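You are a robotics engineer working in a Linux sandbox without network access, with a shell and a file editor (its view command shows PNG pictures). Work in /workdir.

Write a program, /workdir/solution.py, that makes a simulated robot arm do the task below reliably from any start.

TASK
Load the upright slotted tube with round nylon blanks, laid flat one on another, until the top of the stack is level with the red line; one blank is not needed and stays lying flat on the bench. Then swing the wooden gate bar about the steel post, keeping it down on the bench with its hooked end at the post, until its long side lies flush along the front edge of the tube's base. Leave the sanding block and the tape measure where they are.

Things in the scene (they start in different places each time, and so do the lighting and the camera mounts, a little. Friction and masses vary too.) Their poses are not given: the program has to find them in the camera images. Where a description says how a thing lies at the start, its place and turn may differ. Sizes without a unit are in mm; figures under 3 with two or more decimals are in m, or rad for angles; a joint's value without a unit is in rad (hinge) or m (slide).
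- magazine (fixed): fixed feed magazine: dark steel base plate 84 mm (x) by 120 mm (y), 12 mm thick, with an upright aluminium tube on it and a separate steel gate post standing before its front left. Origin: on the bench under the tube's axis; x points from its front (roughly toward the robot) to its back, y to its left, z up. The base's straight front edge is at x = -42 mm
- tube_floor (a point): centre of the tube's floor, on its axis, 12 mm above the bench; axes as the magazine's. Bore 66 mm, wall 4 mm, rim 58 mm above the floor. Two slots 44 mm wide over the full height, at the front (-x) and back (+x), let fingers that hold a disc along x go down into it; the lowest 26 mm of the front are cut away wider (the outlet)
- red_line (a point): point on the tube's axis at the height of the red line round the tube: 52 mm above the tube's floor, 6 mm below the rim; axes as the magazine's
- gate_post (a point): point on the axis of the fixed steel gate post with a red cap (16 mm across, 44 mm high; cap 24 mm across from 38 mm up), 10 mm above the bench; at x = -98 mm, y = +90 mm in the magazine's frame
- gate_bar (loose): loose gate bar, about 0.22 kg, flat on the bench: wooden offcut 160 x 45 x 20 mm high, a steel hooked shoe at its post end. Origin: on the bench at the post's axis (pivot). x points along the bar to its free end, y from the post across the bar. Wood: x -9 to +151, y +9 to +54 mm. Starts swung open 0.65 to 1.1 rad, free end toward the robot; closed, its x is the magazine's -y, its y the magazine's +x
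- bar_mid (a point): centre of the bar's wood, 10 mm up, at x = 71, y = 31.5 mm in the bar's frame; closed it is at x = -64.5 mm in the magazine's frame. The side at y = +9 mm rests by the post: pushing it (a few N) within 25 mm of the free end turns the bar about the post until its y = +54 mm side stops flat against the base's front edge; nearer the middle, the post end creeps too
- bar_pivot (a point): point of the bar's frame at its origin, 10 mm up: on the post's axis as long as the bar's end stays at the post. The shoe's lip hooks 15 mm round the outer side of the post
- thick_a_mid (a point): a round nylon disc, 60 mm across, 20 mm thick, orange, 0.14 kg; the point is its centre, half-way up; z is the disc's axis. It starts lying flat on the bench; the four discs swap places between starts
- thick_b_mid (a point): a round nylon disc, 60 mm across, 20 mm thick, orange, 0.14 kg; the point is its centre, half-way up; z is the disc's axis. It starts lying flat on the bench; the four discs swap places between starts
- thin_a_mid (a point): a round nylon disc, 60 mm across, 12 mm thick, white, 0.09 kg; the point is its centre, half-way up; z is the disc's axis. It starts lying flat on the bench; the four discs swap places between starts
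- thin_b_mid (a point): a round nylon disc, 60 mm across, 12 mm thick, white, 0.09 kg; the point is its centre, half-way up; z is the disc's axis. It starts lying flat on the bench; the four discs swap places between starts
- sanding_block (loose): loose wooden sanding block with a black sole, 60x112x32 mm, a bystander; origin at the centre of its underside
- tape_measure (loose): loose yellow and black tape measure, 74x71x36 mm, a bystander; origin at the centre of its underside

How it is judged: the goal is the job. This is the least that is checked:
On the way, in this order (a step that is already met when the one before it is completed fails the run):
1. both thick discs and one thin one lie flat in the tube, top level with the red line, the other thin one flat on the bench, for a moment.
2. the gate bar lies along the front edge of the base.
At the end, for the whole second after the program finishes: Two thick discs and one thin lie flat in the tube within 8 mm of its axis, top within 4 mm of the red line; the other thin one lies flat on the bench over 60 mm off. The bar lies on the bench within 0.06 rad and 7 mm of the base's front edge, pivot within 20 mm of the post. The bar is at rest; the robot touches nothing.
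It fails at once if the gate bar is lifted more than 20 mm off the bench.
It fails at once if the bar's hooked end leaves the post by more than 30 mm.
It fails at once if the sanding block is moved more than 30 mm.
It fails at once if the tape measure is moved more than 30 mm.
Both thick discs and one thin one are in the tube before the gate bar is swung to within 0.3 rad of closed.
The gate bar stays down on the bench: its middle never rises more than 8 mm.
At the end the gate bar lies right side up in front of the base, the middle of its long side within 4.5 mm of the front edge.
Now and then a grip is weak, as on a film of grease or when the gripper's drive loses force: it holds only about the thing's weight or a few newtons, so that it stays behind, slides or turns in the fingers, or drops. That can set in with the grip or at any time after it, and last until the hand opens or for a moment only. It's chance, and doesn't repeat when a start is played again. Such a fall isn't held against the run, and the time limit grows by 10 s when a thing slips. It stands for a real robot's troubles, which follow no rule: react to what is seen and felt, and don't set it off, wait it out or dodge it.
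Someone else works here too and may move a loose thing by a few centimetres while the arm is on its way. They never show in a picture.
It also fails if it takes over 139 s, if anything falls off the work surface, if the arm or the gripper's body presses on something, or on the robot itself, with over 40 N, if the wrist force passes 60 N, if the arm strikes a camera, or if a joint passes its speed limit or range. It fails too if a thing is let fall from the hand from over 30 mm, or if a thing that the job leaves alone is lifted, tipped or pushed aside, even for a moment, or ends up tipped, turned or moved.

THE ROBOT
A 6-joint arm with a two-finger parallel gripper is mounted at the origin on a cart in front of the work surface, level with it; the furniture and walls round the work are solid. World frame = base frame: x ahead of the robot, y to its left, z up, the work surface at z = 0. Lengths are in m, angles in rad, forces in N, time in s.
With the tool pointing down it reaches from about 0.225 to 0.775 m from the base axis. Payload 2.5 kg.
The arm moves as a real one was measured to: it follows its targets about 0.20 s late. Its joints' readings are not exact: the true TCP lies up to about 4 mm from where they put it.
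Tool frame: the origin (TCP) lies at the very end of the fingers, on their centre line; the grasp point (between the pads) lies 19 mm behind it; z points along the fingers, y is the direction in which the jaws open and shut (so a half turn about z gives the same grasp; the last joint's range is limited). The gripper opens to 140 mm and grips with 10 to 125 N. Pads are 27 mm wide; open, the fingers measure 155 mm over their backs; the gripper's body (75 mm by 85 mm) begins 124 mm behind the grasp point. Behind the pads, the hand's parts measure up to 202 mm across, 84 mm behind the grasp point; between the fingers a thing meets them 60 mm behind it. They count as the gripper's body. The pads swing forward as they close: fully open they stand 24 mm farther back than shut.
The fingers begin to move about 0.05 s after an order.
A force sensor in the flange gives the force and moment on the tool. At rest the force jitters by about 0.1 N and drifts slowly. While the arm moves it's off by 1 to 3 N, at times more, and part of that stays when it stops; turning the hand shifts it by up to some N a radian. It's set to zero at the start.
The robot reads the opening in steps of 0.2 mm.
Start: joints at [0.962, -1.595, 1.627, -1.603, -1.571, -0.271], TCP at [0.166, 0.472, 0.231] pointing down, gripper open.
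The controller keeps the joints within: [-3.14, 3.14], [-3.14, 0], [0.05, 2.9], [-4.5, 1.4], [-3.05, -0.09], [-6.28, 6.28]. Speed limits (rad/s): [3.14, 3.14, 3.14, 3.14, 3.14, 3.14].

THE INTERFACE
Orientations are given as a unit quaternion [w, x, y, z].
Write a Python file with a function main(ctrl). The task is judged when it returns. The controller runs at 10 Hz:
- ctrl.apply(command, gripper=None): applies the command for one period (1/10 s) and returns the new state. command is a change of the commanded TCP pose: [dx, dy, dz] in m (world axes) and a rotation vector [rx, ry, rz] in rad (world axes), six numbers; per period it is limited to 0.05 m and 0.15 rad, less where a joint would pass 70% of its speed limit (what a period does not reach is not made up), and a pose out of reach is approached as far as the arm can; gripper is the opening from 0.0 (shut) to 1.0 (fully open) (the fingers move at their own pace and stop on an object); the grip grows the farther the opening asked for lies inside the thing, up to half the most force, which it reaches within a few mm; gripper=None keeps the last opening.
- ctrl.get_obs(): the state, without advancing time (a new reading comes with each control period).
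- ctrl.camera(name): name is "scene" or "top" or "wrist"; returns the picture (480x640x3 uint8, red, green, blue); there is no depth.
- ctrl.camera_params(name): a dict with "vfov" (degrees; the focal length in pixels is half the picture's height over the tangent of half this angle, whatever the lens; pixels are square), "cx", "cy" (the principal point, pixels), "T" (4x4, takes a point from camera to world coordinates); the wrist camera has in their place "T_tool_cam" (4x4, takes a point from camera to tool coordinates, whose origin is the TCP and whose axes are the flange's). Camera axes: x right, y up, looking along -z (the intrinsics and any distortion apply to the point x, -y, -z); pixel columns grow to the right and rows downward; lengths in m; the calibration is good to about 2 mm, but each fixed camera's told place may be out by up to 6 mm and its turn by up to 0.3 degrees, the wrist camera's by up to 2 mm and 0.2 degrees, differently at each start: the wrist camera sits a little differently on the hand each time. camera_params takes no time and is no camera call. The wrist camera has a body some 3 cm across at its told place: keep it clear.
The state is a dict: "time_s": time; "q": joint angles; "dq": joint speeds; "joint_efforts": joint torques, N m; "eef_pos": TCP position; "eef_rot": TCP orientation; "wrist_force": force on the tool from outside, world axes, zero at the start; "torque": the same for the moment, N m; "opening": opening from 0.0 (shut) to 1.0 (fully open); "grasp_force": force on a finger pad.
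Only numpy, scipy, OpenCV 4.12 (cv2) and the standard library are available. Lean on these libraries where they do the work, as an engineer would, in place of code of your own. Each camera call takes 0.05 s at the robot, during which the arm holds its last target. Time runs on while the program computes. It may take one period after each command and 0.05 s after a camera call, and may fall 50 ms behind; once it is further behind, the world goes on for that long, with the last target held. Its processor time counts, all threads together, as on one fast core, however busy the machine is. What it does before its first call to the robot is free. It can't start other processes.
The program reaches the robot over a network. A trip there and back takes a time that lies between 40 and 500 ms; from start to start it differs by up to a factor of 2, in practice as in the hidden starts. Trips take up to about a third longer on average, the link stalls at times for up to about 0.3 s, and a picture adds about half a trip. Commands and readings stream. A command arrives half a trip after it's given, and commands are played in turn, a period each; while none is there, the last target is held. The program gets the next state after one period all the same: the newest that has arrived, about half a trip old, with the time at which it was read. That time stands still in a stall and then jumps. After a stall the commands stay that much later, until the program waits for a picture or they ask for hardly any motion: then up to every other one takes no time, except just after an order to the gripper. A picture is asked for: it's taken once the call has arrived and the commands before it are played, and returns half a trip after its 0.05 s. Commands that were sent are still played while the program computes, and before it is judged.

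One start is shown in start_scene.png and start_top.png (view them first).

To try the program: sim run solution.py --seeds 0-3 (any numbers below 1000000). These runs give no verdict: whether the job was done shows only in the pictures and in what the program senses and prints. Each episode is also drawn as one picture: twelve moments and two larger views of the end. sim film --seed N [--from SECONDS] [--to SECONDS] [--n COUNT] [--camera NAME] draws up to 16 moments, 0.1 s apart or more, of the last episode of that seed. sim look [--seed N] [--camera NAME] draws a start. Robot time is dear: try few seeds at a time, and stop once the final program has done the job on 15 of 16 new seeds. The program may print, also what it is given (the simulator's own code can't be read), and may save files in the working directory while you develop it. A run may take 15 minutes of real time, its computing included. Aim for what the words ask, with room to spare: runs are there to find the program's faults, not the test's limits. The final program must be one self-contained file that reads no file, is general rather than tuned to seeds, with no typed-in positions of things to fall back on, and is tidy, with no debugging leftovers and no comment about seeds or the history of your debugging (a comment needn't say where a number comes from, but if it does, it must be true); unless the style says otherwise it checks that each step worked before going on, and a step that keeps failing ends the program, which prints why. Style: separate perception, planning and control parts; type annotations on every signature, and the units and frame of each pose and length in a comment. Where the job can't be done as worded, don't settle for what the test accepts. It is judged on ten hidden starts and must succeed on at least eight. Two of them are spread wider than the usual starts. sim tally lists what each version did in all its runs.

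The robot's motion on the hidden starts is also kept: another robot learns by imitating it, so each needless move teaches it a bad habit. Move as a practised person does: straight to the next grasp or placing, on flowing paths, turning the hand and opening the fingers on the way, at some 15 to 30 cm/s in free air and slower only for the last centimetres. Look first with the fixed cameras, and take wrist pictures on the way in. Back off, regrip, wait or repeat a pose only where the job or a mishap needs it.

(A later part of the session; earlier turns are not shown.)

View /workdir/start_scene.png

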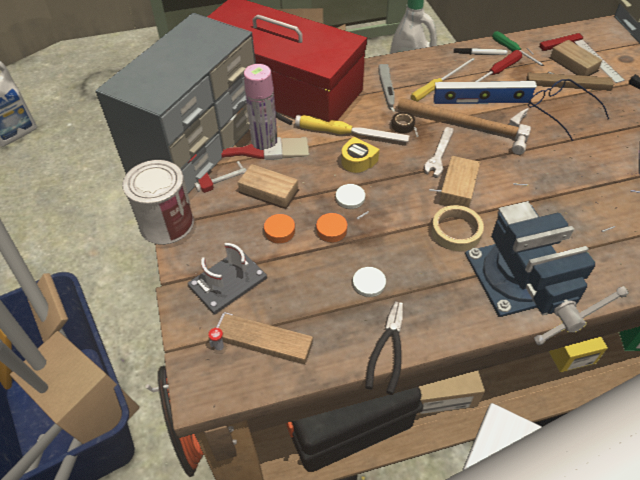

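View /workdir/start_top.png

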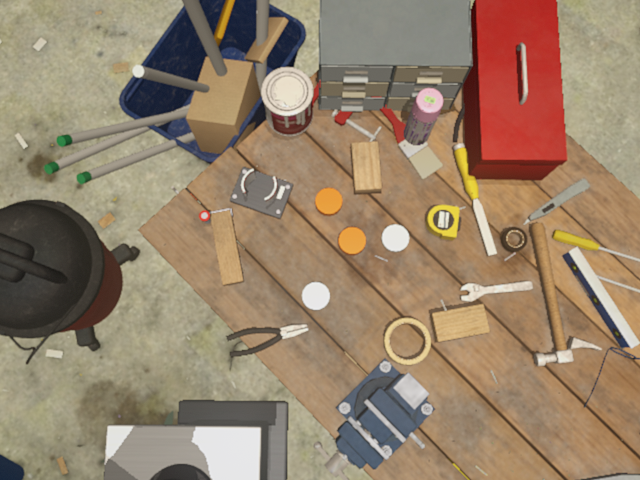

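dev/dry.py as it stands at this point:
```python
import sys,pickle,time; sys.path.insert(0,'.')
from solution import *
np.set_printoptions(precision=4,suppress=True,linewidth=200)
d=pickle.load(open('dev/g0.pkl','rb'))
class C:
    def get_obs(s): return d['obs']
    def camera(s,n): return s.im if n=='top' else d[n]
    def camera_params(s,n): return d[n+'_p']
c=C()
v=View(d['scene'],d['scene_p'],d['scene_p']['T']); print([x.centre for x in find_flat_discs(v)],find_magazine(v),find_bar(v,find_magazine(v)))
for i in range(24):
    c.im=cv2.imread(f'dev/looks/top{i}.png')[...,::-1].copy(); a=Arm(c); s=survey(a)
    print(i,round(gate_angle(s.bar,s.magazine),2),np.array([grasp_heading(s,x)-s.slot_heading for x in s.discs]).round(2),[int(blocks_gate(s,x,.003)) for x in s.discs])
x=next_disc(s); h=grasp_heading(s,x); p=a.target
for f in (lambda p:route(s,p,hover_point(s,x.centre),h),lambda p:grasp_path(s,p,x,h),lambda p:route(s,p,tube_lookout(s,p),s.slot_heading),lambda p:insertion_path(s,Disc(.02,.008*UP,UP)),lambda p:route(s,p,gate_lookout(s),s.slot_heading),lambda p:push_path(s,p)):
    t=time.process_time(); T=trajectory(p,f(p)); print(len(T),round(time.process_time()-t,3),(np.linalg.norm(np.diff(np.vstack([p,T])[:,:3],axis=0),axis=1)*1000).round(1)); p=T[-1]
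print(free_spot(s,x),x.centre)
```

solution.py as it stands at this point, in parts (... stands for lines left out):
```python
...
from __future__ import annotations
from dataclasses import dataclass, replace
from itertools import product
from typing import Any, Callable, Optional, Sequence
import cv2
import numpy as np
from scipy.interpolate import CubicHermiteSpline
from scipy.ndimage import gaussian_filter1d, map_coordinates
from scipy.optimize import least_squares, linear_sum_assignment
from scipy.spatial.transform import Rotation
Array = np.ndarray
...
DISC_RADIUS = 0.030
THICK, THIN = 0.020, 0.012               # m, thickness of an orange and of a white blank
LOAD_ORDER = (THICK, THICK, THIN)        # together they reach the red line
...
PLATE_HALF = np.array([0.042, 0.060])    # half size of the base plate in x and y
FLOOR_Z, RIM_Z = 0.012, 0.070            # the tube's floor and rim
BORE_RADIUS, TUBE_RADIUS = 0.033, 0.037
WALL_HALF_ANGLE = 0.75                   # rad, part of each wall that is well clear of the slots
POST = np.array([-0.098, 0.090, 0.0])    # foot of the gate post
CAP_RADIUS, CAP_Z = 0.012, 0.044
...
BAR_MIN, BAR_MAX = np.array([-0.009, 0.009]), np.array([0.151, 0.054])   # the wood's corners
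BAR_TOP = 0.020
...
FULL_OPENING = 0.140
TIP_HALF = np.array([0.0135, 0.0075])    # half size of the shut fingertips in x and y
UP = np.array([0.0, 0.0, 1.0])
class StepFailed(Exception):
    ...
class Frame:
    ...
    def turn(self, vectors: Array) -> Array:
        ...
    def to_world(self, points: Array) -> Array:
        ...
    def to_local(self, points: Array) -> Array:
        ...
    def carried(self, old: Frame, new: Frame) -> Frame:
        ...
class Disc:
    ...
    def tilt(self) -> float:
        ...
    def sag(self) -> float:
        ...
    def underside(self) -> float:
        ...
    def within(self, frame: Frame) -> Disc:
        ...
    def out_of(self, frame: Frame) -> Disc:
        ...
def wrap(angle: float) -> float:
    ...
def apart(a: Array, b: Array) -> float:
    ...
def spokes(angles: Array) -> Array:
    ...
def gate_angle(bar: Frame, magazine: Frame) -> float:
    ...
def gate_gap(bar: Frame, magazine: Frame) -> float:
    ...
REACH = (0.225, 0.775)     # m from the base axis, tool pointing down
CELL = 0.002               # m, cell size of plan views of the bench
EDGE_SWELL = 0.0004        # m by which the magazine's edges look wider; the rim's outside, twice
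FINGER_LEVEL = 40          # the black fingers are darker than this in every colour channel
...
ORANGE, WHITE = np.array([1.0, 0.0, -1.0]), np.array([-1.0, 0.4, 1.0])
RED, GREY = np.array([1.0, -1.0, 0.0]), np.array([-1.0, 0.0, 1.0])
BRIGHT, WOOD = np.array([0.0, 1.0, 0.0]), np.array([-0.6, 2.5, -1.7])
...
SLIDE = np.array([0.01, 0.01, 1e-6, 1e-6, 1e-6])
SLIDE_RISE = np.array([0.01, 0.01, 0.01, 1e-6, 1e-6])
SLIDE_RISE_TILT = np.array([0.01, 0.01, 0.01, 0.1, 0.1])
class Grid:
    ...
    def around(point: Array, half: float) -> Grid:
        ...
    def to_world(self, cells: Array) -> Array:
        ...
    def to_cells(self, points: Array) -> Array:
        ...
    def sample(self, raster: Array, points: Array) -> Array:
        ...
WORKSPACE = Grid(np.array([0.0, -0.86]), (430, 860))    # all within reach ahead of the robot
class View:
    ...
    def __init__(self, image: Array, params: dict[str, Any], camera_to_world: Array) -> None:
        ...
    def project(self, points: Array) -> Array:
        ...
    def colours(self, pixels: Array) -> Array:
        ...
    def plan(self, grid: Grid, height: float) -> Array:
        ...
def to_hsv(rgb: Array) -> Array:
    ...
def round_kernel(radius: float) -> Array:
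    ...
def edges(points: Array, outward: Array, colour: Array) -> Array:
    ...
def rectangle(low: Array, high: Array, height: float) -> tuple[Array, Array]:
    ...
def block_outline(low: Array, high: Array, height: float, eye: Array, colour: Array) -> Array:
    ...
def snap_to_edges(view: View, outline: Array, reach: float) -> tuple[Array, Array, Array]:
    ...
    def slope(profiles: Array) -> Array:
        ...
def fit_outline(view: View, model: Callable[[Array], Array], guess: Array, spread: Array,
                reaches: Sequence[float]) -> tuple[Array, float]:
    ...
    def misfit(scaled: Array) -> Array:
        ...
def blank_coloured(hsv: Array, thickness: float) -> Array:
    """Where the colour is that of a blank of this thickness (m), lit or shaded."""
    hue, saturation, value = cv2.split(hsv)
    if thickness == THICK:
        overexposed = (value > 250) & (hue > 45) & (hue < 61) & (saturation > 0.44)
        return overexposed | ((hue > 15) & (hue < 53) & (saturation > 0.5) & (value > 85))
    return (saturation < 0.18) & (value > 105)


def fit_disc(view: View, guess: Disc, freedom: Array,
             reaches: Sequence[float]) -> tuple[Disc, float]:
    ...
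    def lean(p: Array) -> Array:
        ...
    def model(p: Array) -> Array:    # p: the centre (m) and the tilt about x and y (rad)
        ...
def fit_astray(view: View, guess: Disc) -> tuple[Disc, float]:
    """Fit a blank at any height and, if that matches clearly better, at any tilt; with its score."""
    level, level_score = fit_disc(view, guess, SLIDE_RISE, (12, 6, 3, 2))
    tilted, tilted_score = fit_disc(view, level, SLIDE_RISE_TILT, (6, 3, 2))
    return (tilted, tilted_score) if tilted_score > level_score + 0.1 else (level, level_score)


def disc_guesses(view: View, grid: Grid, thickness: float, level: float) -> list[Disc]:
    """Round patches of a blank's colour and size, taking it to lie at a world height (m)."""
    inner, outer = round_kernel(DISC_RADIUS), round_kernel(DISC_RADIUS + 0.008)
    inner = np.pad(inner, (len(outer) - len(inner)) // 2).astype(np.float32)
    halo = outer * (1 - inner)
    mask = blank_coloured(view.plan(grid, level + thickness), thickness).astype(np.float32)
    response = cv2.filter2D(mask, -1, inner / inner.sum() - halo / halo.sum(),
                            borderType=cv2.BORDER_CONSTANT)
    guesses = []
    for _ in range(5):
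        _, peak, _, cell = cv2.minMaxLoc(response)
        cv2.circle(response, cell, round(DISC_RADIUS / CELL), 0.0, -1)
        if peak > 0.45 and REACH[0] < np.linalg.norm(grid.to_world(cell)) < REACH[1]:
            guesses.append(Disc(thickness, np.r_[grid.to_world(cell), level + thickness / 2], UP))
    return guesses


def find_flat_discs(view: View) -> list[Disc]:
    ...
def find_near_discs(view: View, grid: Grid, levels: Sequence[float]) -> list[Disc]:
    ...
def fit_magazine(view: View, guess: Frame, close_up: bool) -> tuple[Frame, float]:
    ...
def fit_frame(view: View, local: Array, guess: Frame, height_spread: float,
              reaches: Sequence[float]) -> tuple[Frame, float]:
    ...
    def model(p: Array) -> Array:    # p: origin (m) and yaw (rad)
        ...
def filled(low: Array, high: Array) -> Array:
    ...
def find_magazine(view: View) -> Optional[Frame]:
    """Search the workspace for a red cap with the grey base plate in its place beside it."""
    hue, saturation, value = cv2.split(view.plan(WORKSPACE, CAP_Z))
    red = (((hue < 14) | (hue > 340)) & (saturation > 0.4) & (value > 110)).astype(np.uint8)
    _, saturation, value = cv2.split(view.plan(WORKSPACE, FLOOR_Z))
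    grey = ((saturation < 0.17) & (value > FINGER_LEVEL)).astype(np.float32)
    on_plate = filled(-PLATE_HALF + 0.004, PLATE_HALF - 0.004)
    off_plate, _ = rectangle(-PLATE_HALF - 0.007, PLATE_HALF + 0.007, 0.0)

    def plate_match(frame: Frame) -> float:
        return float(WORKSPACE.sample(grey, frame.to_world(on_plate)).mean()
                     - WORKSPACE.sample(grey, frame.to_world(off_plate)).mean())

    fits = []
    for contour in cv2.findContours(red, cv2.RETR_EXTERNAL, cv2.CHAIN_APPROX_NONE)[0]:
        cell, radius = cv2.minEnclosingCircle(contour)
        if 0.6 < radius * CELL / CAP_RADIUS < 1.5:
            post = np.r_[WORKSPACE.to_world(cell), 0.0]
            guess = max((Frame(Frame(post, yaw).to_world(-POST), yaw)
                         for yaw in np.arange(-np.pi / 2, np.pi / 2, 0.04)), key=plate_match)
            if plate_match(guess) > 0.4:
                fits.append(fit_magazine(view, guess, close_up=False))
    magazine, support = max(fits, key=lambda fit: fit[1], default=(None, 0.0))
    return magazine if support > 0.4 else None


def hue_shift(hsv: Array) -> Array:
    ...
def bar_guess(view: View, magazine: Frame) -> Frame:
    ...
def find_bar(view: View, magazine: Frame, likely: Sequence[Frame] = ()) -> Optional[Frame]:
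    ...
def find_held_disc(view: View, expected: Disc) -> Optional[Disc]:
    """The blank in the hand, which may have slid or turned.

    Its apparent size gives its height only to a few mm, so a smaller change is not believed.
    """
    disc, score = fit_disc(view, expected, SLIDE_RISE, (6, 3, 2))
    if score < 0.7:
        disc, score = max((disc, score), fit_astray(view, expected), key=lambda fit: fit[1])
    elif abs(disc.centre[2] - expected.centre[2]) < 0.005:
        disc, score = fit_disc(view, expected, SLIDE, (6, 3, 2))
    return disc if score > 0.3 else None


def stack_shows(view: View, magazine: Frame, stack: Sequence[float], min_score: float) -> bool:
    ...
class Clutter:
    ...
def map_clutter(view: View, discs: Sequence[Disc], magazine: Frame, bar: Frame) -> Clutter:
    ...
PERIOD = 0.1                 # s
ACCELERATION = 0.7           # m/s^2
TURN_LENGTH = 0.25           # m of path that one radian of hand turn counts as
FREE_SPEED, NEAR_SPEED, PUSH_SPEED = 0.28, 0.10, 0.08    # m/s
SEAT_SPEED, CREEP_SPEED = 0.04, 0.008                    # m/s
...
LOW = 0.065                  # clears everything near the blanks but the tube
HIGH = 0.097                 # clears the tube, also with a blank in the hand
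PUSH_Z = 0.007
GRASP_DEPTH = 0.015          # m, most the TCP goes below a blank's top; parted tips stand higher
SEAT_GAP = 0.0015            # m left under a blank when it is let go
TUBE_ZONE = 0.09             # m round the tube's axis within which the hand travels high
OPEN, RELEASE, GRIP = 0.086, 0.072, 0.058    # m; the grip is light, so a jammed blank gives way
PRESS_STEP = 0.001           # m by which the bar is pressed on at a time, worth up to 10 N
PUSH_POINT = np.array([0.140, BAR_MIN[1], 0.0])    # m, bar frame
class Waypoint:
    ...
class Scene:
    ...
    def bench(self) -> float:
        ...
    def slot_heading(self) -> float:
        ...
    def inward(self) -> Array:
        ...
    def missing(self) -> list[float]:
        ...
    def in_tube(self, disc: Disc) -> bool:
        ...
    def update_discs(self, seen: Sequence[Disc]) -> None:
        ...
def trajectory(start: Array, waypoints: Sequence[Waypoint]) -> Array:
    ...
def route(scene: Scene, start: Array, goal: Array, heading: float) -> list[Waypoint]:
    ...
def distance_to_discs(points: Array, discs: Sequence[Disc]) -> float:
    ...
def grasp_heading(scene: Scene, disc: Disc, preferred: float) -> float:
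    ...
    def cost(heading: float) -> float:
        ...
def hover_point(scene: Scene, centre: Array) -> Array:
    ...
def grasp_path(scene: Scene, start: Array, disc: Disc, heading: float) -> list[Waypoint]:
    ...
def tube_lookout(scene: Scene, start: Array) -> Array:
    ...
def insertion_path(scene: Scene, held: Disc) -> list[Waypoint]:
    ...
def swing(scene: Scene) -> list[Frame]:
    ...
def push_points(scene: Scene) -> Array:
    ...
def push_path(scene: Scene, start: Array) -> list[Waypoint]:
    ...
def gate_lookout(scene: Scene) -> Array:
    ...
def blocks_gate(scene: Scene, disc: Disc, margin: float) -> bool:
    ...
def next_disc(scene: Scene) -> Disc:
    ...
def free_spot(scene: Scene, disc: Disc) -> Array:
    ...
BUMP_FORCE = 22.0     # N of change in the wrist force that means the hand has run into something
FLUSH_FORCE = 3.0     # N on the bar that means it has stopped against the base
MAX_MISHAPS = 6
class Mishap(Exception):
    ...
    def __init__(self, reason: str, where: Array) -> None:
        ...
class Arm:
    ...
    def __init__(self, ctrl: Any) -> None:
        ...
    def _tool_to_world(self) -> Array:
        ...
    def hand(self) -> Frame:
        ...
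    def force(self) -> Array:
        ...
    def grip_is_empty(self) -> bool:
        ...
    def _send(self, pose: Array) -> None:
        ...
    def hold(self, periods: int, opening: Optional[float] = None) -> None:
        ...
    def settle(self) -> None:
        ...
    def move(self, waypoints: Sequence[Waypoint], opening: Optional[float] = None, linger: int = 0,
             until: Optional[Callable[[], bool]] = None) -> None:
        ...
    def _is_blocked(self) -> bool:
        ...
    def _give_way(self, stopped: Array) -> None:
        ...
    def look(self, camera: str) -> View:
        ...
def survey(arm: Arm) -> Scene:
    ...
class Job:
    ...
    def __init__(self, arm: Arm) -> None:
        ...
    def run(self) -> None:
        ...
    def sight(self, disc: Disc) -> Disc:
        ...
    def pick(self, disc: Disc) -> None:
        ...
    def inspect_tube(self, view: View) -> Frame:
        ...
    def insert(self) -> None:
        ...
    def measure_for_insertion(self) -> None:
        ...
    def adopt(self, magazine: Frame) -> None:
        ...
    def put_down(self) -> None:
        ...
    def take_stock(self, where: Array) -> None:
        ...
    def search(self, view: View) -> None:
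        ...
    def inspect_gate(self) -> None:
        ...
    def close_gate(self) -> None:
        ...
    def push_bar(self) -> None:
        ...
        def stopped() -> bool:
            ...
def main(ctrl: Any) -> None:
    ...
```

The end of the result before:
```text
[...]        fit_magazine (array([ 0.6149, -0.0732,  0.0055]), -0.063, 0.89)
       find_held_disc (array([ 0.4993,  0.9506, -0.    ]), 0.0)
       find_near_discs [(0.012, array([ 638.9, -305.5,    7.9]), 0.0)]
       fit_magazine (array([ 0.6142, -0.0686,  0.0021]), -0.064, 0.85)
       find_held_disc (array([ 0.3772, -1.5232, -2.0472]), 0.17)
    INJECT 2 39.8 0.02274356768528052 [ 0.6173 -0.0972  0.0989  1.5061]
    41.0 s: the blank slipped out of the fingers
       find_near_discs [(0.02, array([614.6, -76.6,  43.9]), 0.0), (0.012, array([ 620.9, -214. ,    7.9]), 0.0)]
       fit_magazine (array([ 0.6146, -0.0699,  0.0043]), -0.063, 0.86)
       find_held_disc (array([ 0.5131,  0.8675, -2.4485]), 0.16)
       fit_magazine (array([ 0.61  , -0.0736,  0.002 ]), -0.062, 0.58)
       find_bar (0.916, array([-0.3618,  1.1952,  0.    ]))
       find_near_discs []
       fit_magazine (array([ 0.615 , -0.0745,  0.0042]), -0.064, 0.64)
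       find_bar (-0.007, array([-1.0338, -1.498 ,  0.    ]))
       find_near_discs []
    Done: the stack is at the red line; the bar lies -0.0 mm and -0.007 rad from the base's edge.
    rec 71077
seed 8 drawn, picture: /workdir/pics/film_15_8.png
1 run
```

```bash
cd /workdir; cat > dev/t5.py <<'E'
import sys,pickle,glob; sys.path.insert(0,'.')
from solution import *
import solution as S
np.set_printoptions(precision=1,suppress=True,linewidth=200)
se=S.snap_to_edges; L=[]
def spy(v,o,r): x=se(v,o,r); L.append((o,x)); return x
S.snap_to_edges=spy; tiles=[]
for k in sorted(glob.glob('dev/rec/*.pkl')):
  log,pics=pickle.load(open(k,'rb'))
  for i,(n,im,o,p,_) in enumerate(pics):
    if n!='wrist' or o['grasp_force']<3 or o['opening']<.3 or int(im[285,330,0])-int(im[285,330,2])>50: continue
    T=np.eye(4);T[:3,:3]=Rotation.from_quat(np.roll(o['eef_rot'],-1)).as_matrix();T[:3,3]=o['eef_pos']
    v=View(im,p,T@p['T_tool_cam']); e=Disc(THIN,o['eef_pos']+.006*UP,UP)
    f,s=fit_disc(v,e,SLIDE_RISE,(6,3,2)); ol,(t,_,fo)=L[-1]; g,s2=fit_disc(v,f,SLIDE_RISE_TILT,(6,3,2))
    print(k,i,(f.centre-e.centre)*1000,round(s,2),(g.centre-e.centre)*1000,round(g.tilt,2),round(s2,2))
    z=cv2.resize(im[220:350,265:395,::-1],None,fx=3,fy=3,interpolation=cv2.INTER_CUBIC)
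    for pts,c in ((v.project(ol[:,:3]),(255,0,0)),(t[fo],(0,0,255))):
        for u in pts: cv2.circle(z,(int((u[0]-265)*3+1.5),int((u[1]-220)*3+1.5)),1,c,-1)
    tiles.append(z)
tiles=tiles[-10:]
while len(tiles)%5: tiles.append(tiles[0]*0)
cv2.imwrite('dev/m.png',np.vstack([np.hstack(tiles[r:r+5]) for r in range(0,len(tiles),5)]))
E
python3 dev/t5.py
```

View /workdir/dev/m.png

```text
dev/rec/10193.pkl 10 [ 0.3 -0.4 -1.8] 0.94 [ 0.3 -0.4 -1.7] 0.0 0.94
dev/rec/10193.pkl 13 [ 0.1 -1.  -2.4] 0.97 [ 0.2 -1.1 -2.4] 0.01 0.96
dev/rec/10193.pkl 16 [ 0.1 -1.1 -2.6] 0.97 [ 0.1 -1.2 -3.1] 0.03 0.94
dev/rec/10193.pkl 19 [ 0.2 -1.  -2.5] 0.97 [ 0.1 -1.  -2.5] 0.01 0.94
dev/rec/12455.pkl 6 [ 0.8 -0.4 -2.9] 0.93 [ 0.9 -0.4 -2.4] 0.04 0.92
dev/rec/71077.pkl 10 [ 0.5 -2.2 -6.3] 0.52 [ 0.4 -1.6 -2.3] 0.16 0.7
dev/rec/71077.pkl 12 [ 0.7  0.6 -5.8] 0.52 [ 0.5  0.9 -2.5] 0.16 0.67
dev/rec/79476.pkl 6 [ 1.5 -1.1 -5.3] 0.76 [ 1.2 -1.3 -3.5] 0.14 0.83
dev/rec/80296.pkl 6 [ 0.4 -1.8 -5.3] 0.71 [ 0.2 -2.4 -3.3] 0.17 0.9
dev/rec/90222.pkl 6 [-0.5 -0.1 -4.9] 0.92 [-0.5 -0.  -5.4] 0.05 0.97
dev/rec/99419.pkl 6 [ 1.3 -1.2 -3.4] 0.9 [ 1.4 -1.  -2. ] 0.07 0.85
```

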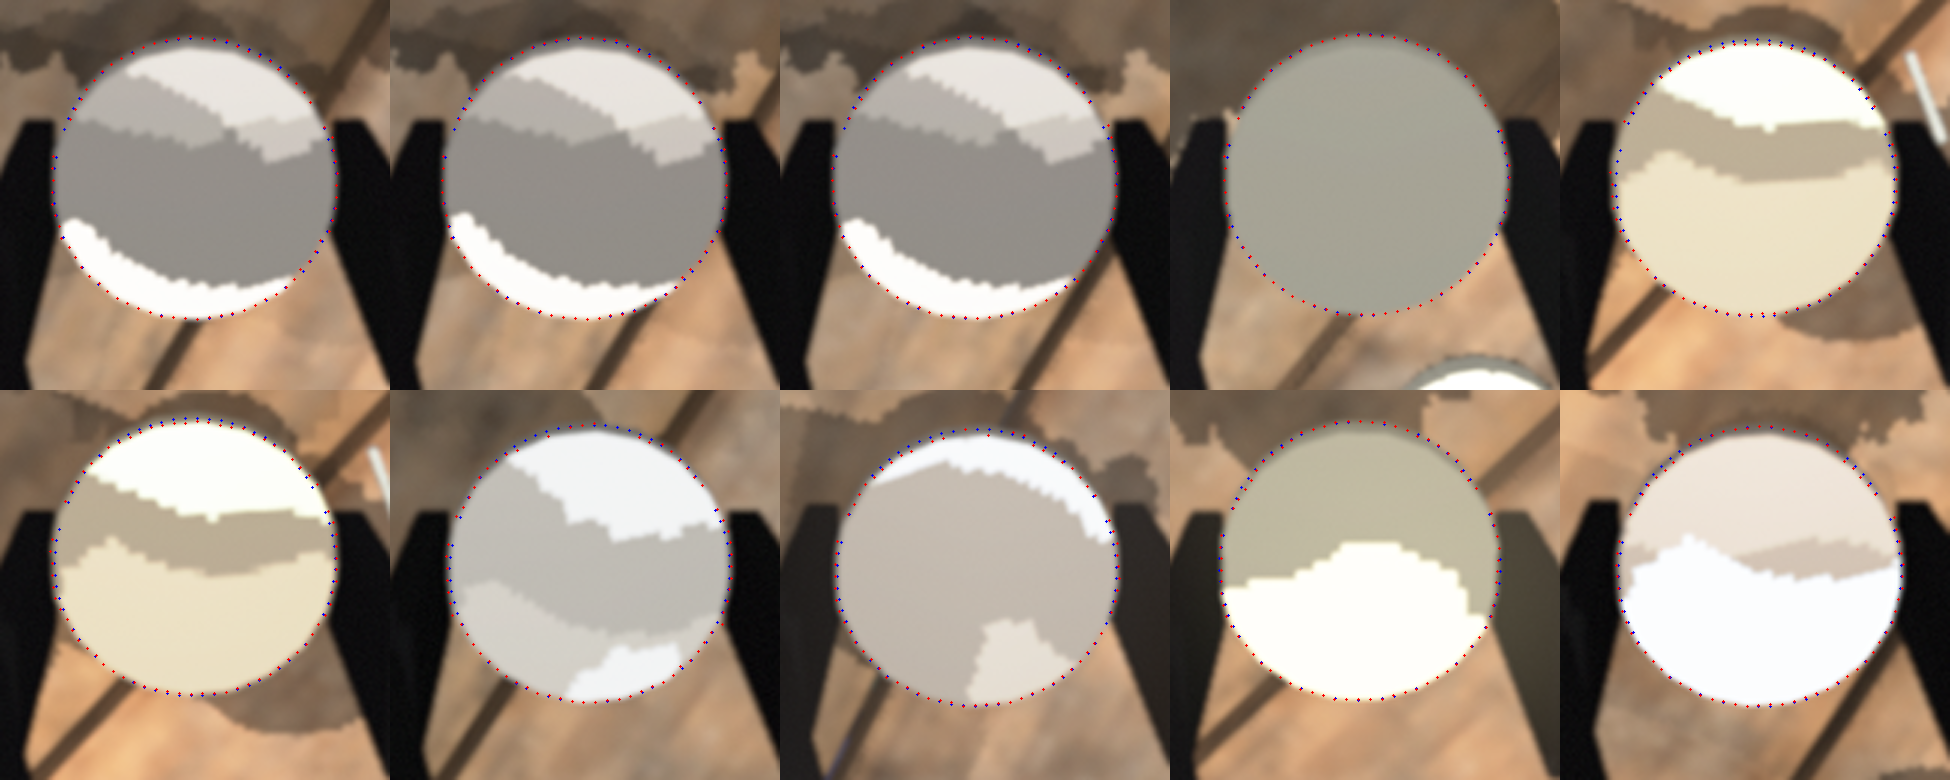

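```bash
cd /workdir; python3 - <<'E'
s=open('solution.py').read()
def between(a,b,new):
    global s
    i=s.index(a); j=s.index(b,i); s=s[:i]+new+s[j:]
def rep(a,b):
    global s
    assert a in s,a
    s=s.replace(a,b)
rep("    return (saturation < 0.18) & (value > 105)","    return (saturation < 0.28) & (value > 100)")
between("    mask = blank_coloured(view.plan(grid, level","    guesses = []",'''    spot = inner / inner.sum() - halo / halo.sum()
    hsv = view.plan(grid, level + thickness)
    masks = [blank_coloured(hsv, thickness)]
    if thickness == THIN:    # against a pale stretch of bench only a purer white stands out
        masks.append(masks[0] & (hsv[..., 1] < 0.16))
    response = np.max([cv2.filter2D(mask.astype(np.float32), -1, spot,
                                    borderType=cv2.BORDER_CONSTANT) for mask in masks], axis=0)
''')
rep('''    guesses = []
    for _ in range(5):''','''    cells = np.dstack(np.meshgrid(*map(np.arange, grid.size)))
    radius = np.linalg.norm(grid.to_world(cells), axis=2)
    response[(radius < REACH[0]) | (radius > REACH[1])] = 0.0
    guesses = []
    for _ in range(5):''')
rep("if peak > 0.45 and REACH[0] < np.linalg.norm(grid.to_world(cell)) < REACH[1]:","if peak > 0.45:")
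rep('''    return (tilted, tilted_score) if tilted_score > level_score + 0.1 else (level, level_score)''','''    if tilted.tilt > 0.2 and tilted_score > level_score + 0.1:
        return tilted, tilted_score
    return level, level_score''')
rep('''    elif abs(disc.centre[2] - expected.centre[2]) < 0.005:
''','''    doubt = 0.008 if expected.thickness == THIN else 0.005    # m
    if disc.tilt < 0.1 and abs(disc.centre[2] - expected.centre[2]) < doubt:
''')
rep("    grey = ((saturation < 0.17) & (value > FINGER_LEVEL)).astype(np.float32)","    grey = np.clip((0.28 - saturation) / 0.12, 0, 1) * (value > FINGER_LEVEL)")
open('solution.py','w').write(s)
E
for s in $(seq 24 89); do p=$(sim look --seed $s --camera top | awk '{print $2}'); mv $p dev/looks/top$s.png; done
cat > dev/t6.py <<'E'
import sys,pickle,time; sys.path.insert(0,'.')
from solution import *
import solution as S
d=pickle.load(open('dev/g0.pkl','rb')); ff=S.fit_frame; G=[]
def spy(*a): r=ff(*a); G.append(r[1]); return r
S.fit_frame=spy; R=[]
for i in range(90):
    im=cv2.imread(f'dev/looks/top{i}.png'); v=View(im[...,::-1].copy(),d['top_p'],d['top_p']['T'])
    t=time.process_time(); ds=find_flat_discs(v); G.clear(); m=find_magazine(v); ms=max(G); b=find_bar(v,m); t=time.process_time()-t
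    if len(ds)!=4 or not b: print('FAIL',i,len(ds),b); continue
    sc=Scene(m,b,map_clutter(v,ds,m,b),ds,[])
    R.append([min(fit_disc(v,x,SLIDE,(2,))[1] for x in ds),ms,G[-1],gate_angle(b,m),apart(b.origin,m.to_world(POST)),*m.origin[:2],m.yaw,t,max(abs(grasp_heading(sc,x,sc.slot_heading)-sc.slot_heading) for x in ds),sum(blocks_gate(sc,x,.003) for x in ds if x.thickness==THIN),min(apart(x.centre,m.origin) for x in ds),min(np.linalg.norm(x.centre) for x in ds),max(np.linalg.norm(x.centre) for x in ds),i])
R=np.array(R)
for n,c in zip('disc mag bar angle pivot x y yaw t turn blocks near rmin rmax'.split(),R.T): print(n,round(c.min(),3),int(R[c.argmin(),-1]),round(c.max(),3),int(R[c.argmax(),-1]))
E
python3 dev/t6.py; python3 dev/t2.py 71077 99419 80296 | cut -c1-260
```

```text
FAIL 5 3 Frame(origin=array([ 6.01869009e-01, -9.42916797e-02, -2.50080722e-09]), yaw=-2.881450642561115)
FAIL 6 2 Frame(origin=array([ 6.33921377e-01,  5.44267454e-05, -2.62869146e-09]), yaw=-2.773881563955808)
FAIL 8 3 Frame(origin=array([ 4.99233786e-01,  3.77168162e-02, -2.30160378e-09]), yaw=-2.472273755943393)
FAIL 12 3 Frame(origin=array([ 5.70845338e-01,  2.16515036e-02, -2.82630857e-09]), yaw=-2.946632418926133)
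FAIL 16 3 Frame(origin=array([ 5.79418183e-01,  2.02930721e-02, -3.09190677e-09]), yaw=-2.554709296136438)
FAIL 21 3 Frame(origin=array([ 5.79252242e-01,  1.57394279e-02, -2.88136963e-09]), yaw=-2.966364732417288)
FAIL 26 2 Frame(origin=array([ 5.79257547e-01, -1.35138406e-02, -2.52127980e-09]), yaw=-2.738424646674372)
FAIL 27 3 Frame(origin=array([ 5.75384106e-01, -3.21636335e-02, -2.92519056e-09]), yaw=-2.8586525520304624)
FAIL 30 3 Frame(origin=array([ 5.43420475e-01, -1.50250086e-02, -2.81535307e-09]), yaw=-2.785161982611366)
FAIL 31 2 Frame(origin=array([ 5.36457854e-01, -3.10750001e-02, -2.19686450e-09]), yaw=-2.7105691390905)
FAIL 35 2 Frame(origin=array([ 5.51193868e-01,  8.88747014e-03, -1.82423192e-09]), yaw=-2.2452950821801734)
FAIL 39 3 Frame(origin=array([ 6.38989321e-01, -7.29957010e-02, -1.91989526e-09]), yaw=-2.814542298214154)
FAIL 41 3 Frame(origin=array([ 4.92860172e-01,  1.72622750e-02, -2.28249660e-09]), yaw=-2.453474579778694)
FAIL 42 3 Frame(origin=array([ 5.70474395e-01, -9.24417399e-03, -2.05196165e-09]), yaw=-2.4921426444204826)
FAIL 43 3 Frame(origin=array([ 5.56712881e-01, -4.25344041e-02, -1.83111504e-09]), yaw=-2.575097867021714)
FAIL 48 3 Frame(origin=array([ 5.64982699e-01, -7.10862783e-03, -2.44479964e-09]), yaw=-2.4881254621645494)
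FAIL 54 3 Frame(origin=array([ 5.40335149e-01, -8.80492023e-03, -2.56496714e-09]), yaw=-2.721693343709887)
FAIL 59 3 Frame(origin=array([ 5.20953423e-01,  4.86842551e-02, -2.81190509e-09]), yaw=-2.339470732874911)
FAIL 63 2 Frame(origin=array([ 5.61425704e-01, -8.83557546e-03, -2.87466186e-09]), yaw=-2.734648650605945)
FAIL 66 2 Frame(origin=array([ 5.52475360e-01,  2.34404133e-02, -2.67027279e-09]), yaw=-2.598997133649066)
FAIL 69 3 Frame(origin=array([ 5.17598950e-01,  2.81511987e-02, -2.91772002e-09]), yaw=-2.557087202165458)
FAIL 71 3 Frame(origin=array([ 5.76465386e-01,  1.93650963e-02, -2.71899965e-09]), yaw=-2.77686465799833)
FAIL 73 3 Frame(origin=array([ 5.14777163e-01, -4.05140319e-02, -2.16677317e-09]), yaw=-2.5025817746076076)
FAIL 75 2 Frame(origin=array([ 4.88461217e-01,  3.76052476e-02, -2.71735681e-09]), yaw=-2.272130226638896)
FAIL 81 3 Frame(origin=array([ 5.59127493e-01, -3.24671943e-02, -2.84691904e-09]), yaw=-2.8096234353536254)
FAIL 82 3 Frame(origin=array([ 5.30937941e-01, -7.01160917e-02, -2.58656657e-09]), yaw=-2.5254739847095076)
FAIL 89 3 Frame(origin=array([ 5.75327728e-01,  1.38597951e-02, -2.58559718e-09]), yaw=-2.6854343591251255)
disc 0.583 22 1.0 17
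mag 0.668 68 0.952 0
bar 0.561 72 0.959 7
angle 0.652 49 1.11 13
pivot 0.0 77 0.007 33
x 0.566 55 0.718 34
y -0.231 14 -0.049 80
yaw -0.503 40 0.112 70
t 0.513 51 0.714 85
turn 0.0 0 0.96 25
blocks 0.0 0 1.0 3
near 0.126 51 0.268 22
rmin 0.427 65 0.6 61
rmax 0.611 79 0.746 83
== 71077
4
1  [0.02 [ 3.8 -2.8 10. ] t0.00 dz-1.3 s0.88] [0.012 [  38.3 -132.     6. ] t0.00 dz2.5 s0.71]
2  [0.02 [-0.9  1.3 10. ] t0.00 dz-1.3 s0.89] [0.012 [  32.6 -128.     6. ] t0.00 dz2.1 s0.79]
3 mag [615.2 -74.6   1.9] 0.84 st3 [0.1 2.8 0. ] 0.29 HELD [0.2 0.5 1.4] 0.79
4  [0.02 [ 7.7 94.9 20.7] t0.00 dz0.0 s0.96] [0.012 [  30.2 -138.     6. ] t0.00 dz-0.4 s0.69]
5  [0.02 [ 9.4 10.3 10. ] t0.00 dz-4.9 s0.97] [0.012 [67.  73.7  6. ] t0.00 dz-2.6 s1.00] [0.012 [-125.8  -32.5    6. ] t0.00 dz-6.1 s0.46]
6 mag [615.6 -68.4   2.3] 0.87 st1* [ 1.9  2.1 -0. ] 0.99 st2 [-0.2 -2.4  0. ] 0.24 HELD [0.7 0.5 0.2] 0.83
7  [0.02 [ 9.4 94.9 20.2] t0.00 dz0.0 s0.97] [0.02 [ -2.8 -10.5  10. ] t0.00 dz-4.2 s0.83] [0.012 [  32.  -137.8    6. ] t0.00 dz-0.6 s0.68]
8 mag [614.9 -73.2   5.5] 0.89 st1* [ 1.9  2.1 -0. ] 1.00 st2 [ 1.5 -2.  -0. ] 0.28 HELD [-0.1  0.5  0.5] 0.83
9  [0.012 [-0.6 -0.5  6. ] t0.00 dz-9.2 s0.99]
10 mag [614.2 -68.6   2.2] 0.85 st1 [-0.1 -0.6  0. ] 0.32 st2* [-0.3  0.1  0. ] 1.00 HELD [-2.1  0.7  4.2] 0.69
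11  [0.02 [ 2.4 91.8 41.7] t0.00 dz0.0 s1.00] [0.012 [  8.7 -45.6   6. ] t0.00 dz-8.6 s0.99]
12 mag [614.6 -69.9   4.3] 0.86 st1 [-0.1 -0.8  0. ] 0.31 st2* [-0.3  0.1  0. ] 1.00 HELD [0.6 0.6 3.9] 0.71
13 mag [610.  -73.6   2. ] 0.59 st3* [-0.   1.1 -0. ] 0.56 BAR 0.51 0.916 gap 80.4 [-0.4  1.2  0. ]
14 mag [615.  -74.5   4.2] 0.64 st3* [0.1 1.2 0. ] 0.71 BAR 0.60 -0.006 gap 0.0 [-1.  -1.5  0. ]
== 99419
4
1  [0.02 [ 6.2 -1.9 10. ] t0.00 dz-2.4 s0.83] [0.02 [-128.2   63.2   10. ] t0.00 dz-5.0 s0.97] [0.012 [95.3 83.   6. ] t0.00 dz-4.6 s0.85]
2 mag [ 676.9 -220.7    1.2] 0.85 HELD [0.4 1.4 0.7] 0.89
3  [0.02 [-1.   0.7 10. ] t0.00 dz-3.2 s0.83] [0.012 [53.4 84.4  6. ] t0.00 dz-2.3 s1.00]
4 mag [ 683.3 -218.8    1.8] 0.82 st1* [ 0.2  0.4 -0. ] 0.72 st2 [-0.5 -0.2 -0. ] 0.29 HELD [-1.1  1.3  2.2] 0.85
5  [0.02 [ 54.7 114.6  39.4] t0.00 dz0.1 s0.94] [0.012 [-1.5 -0.1  6. ] t0.00 dz-5.0 s0.94]
6 mag [ 678.2 -217.4    4.1] 0.84 st1 [ 1.1 -0.7  0. ] 0.33 st2* [-0.1  0.3 -0. ] 1.00 HELD [-0.9  1.5  1.7] 0.89
7 mag [ 672.  -218.5    0.9] 0.56 st3* [-0.1 -0.9  0. ] 0.68 BAR 0.56 1.083 gap 92.5 [ 0.3 -1.5  0. ]
8 mag [ 676.7 -220.7    3.8] 0.63 st3* [ 0.  -0.7  0. ] 0.71 BAR 0.57 0.005 gap 0.0 [ 0.2 -2.3 -0. ]
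== 80296
4
1  [0.02 [10.3 -3.4 10. ] t0.00 dz-5.3 s0.90] [0.012 [   4.6 -122.8    6. ] t0.00 dz-1.3 s0.83]
2 mag [ 628.9 -139.4   -0.3] 0.81 st3* [1.2 2.6 0. ] 0.31 HELD [-0.2  1.   4. ] 0.93
3  [0.02 [-2.8 -2.9 10. ] t0.00 dz-3.5 s0.85] [0.012 [  2.3 114.6   6. ] t0.00 dz-1.6 s1.00] [0.012 [-93.1  96.4   6. ] t0.00 dz-3.4 s0.78]
4 mag [ 629.5 -134.3    0.5] 0.79 st1* [-0.5  1.  -0. ] 1.00 st2 [ 1.1  1.3 -0. ] 0.29 HELD [-0.9  1.   3.6] 0.92
5  [0.012 [0.8 0.1 6. ] t0.00 dz-7.0 s0.93]
6 mag [ 630.  -134.7    1.7] 0.81 st1 [0.4 0.1 0. ] 0.31 st2* [-0.2  1.  -0. ] 1.00 HELD [-1.6  1.   4.8] 0.72
7 mag [ 624.8 -136.9   -0. ] 0.59 st3* [ 0.2  2.2 -0. ] 0.61 BAR 0.56 1.024 gap 87.4 [ 0.3 -1.6  0. ]
8 mag [ 628.9 -139.2    4. ] 0.59 st3* [ 0.4  2.2 -0. ] 0.75 BAR 0.60 0.000 gap 0.5 [ 0.1 -1.5 -0. ]
```

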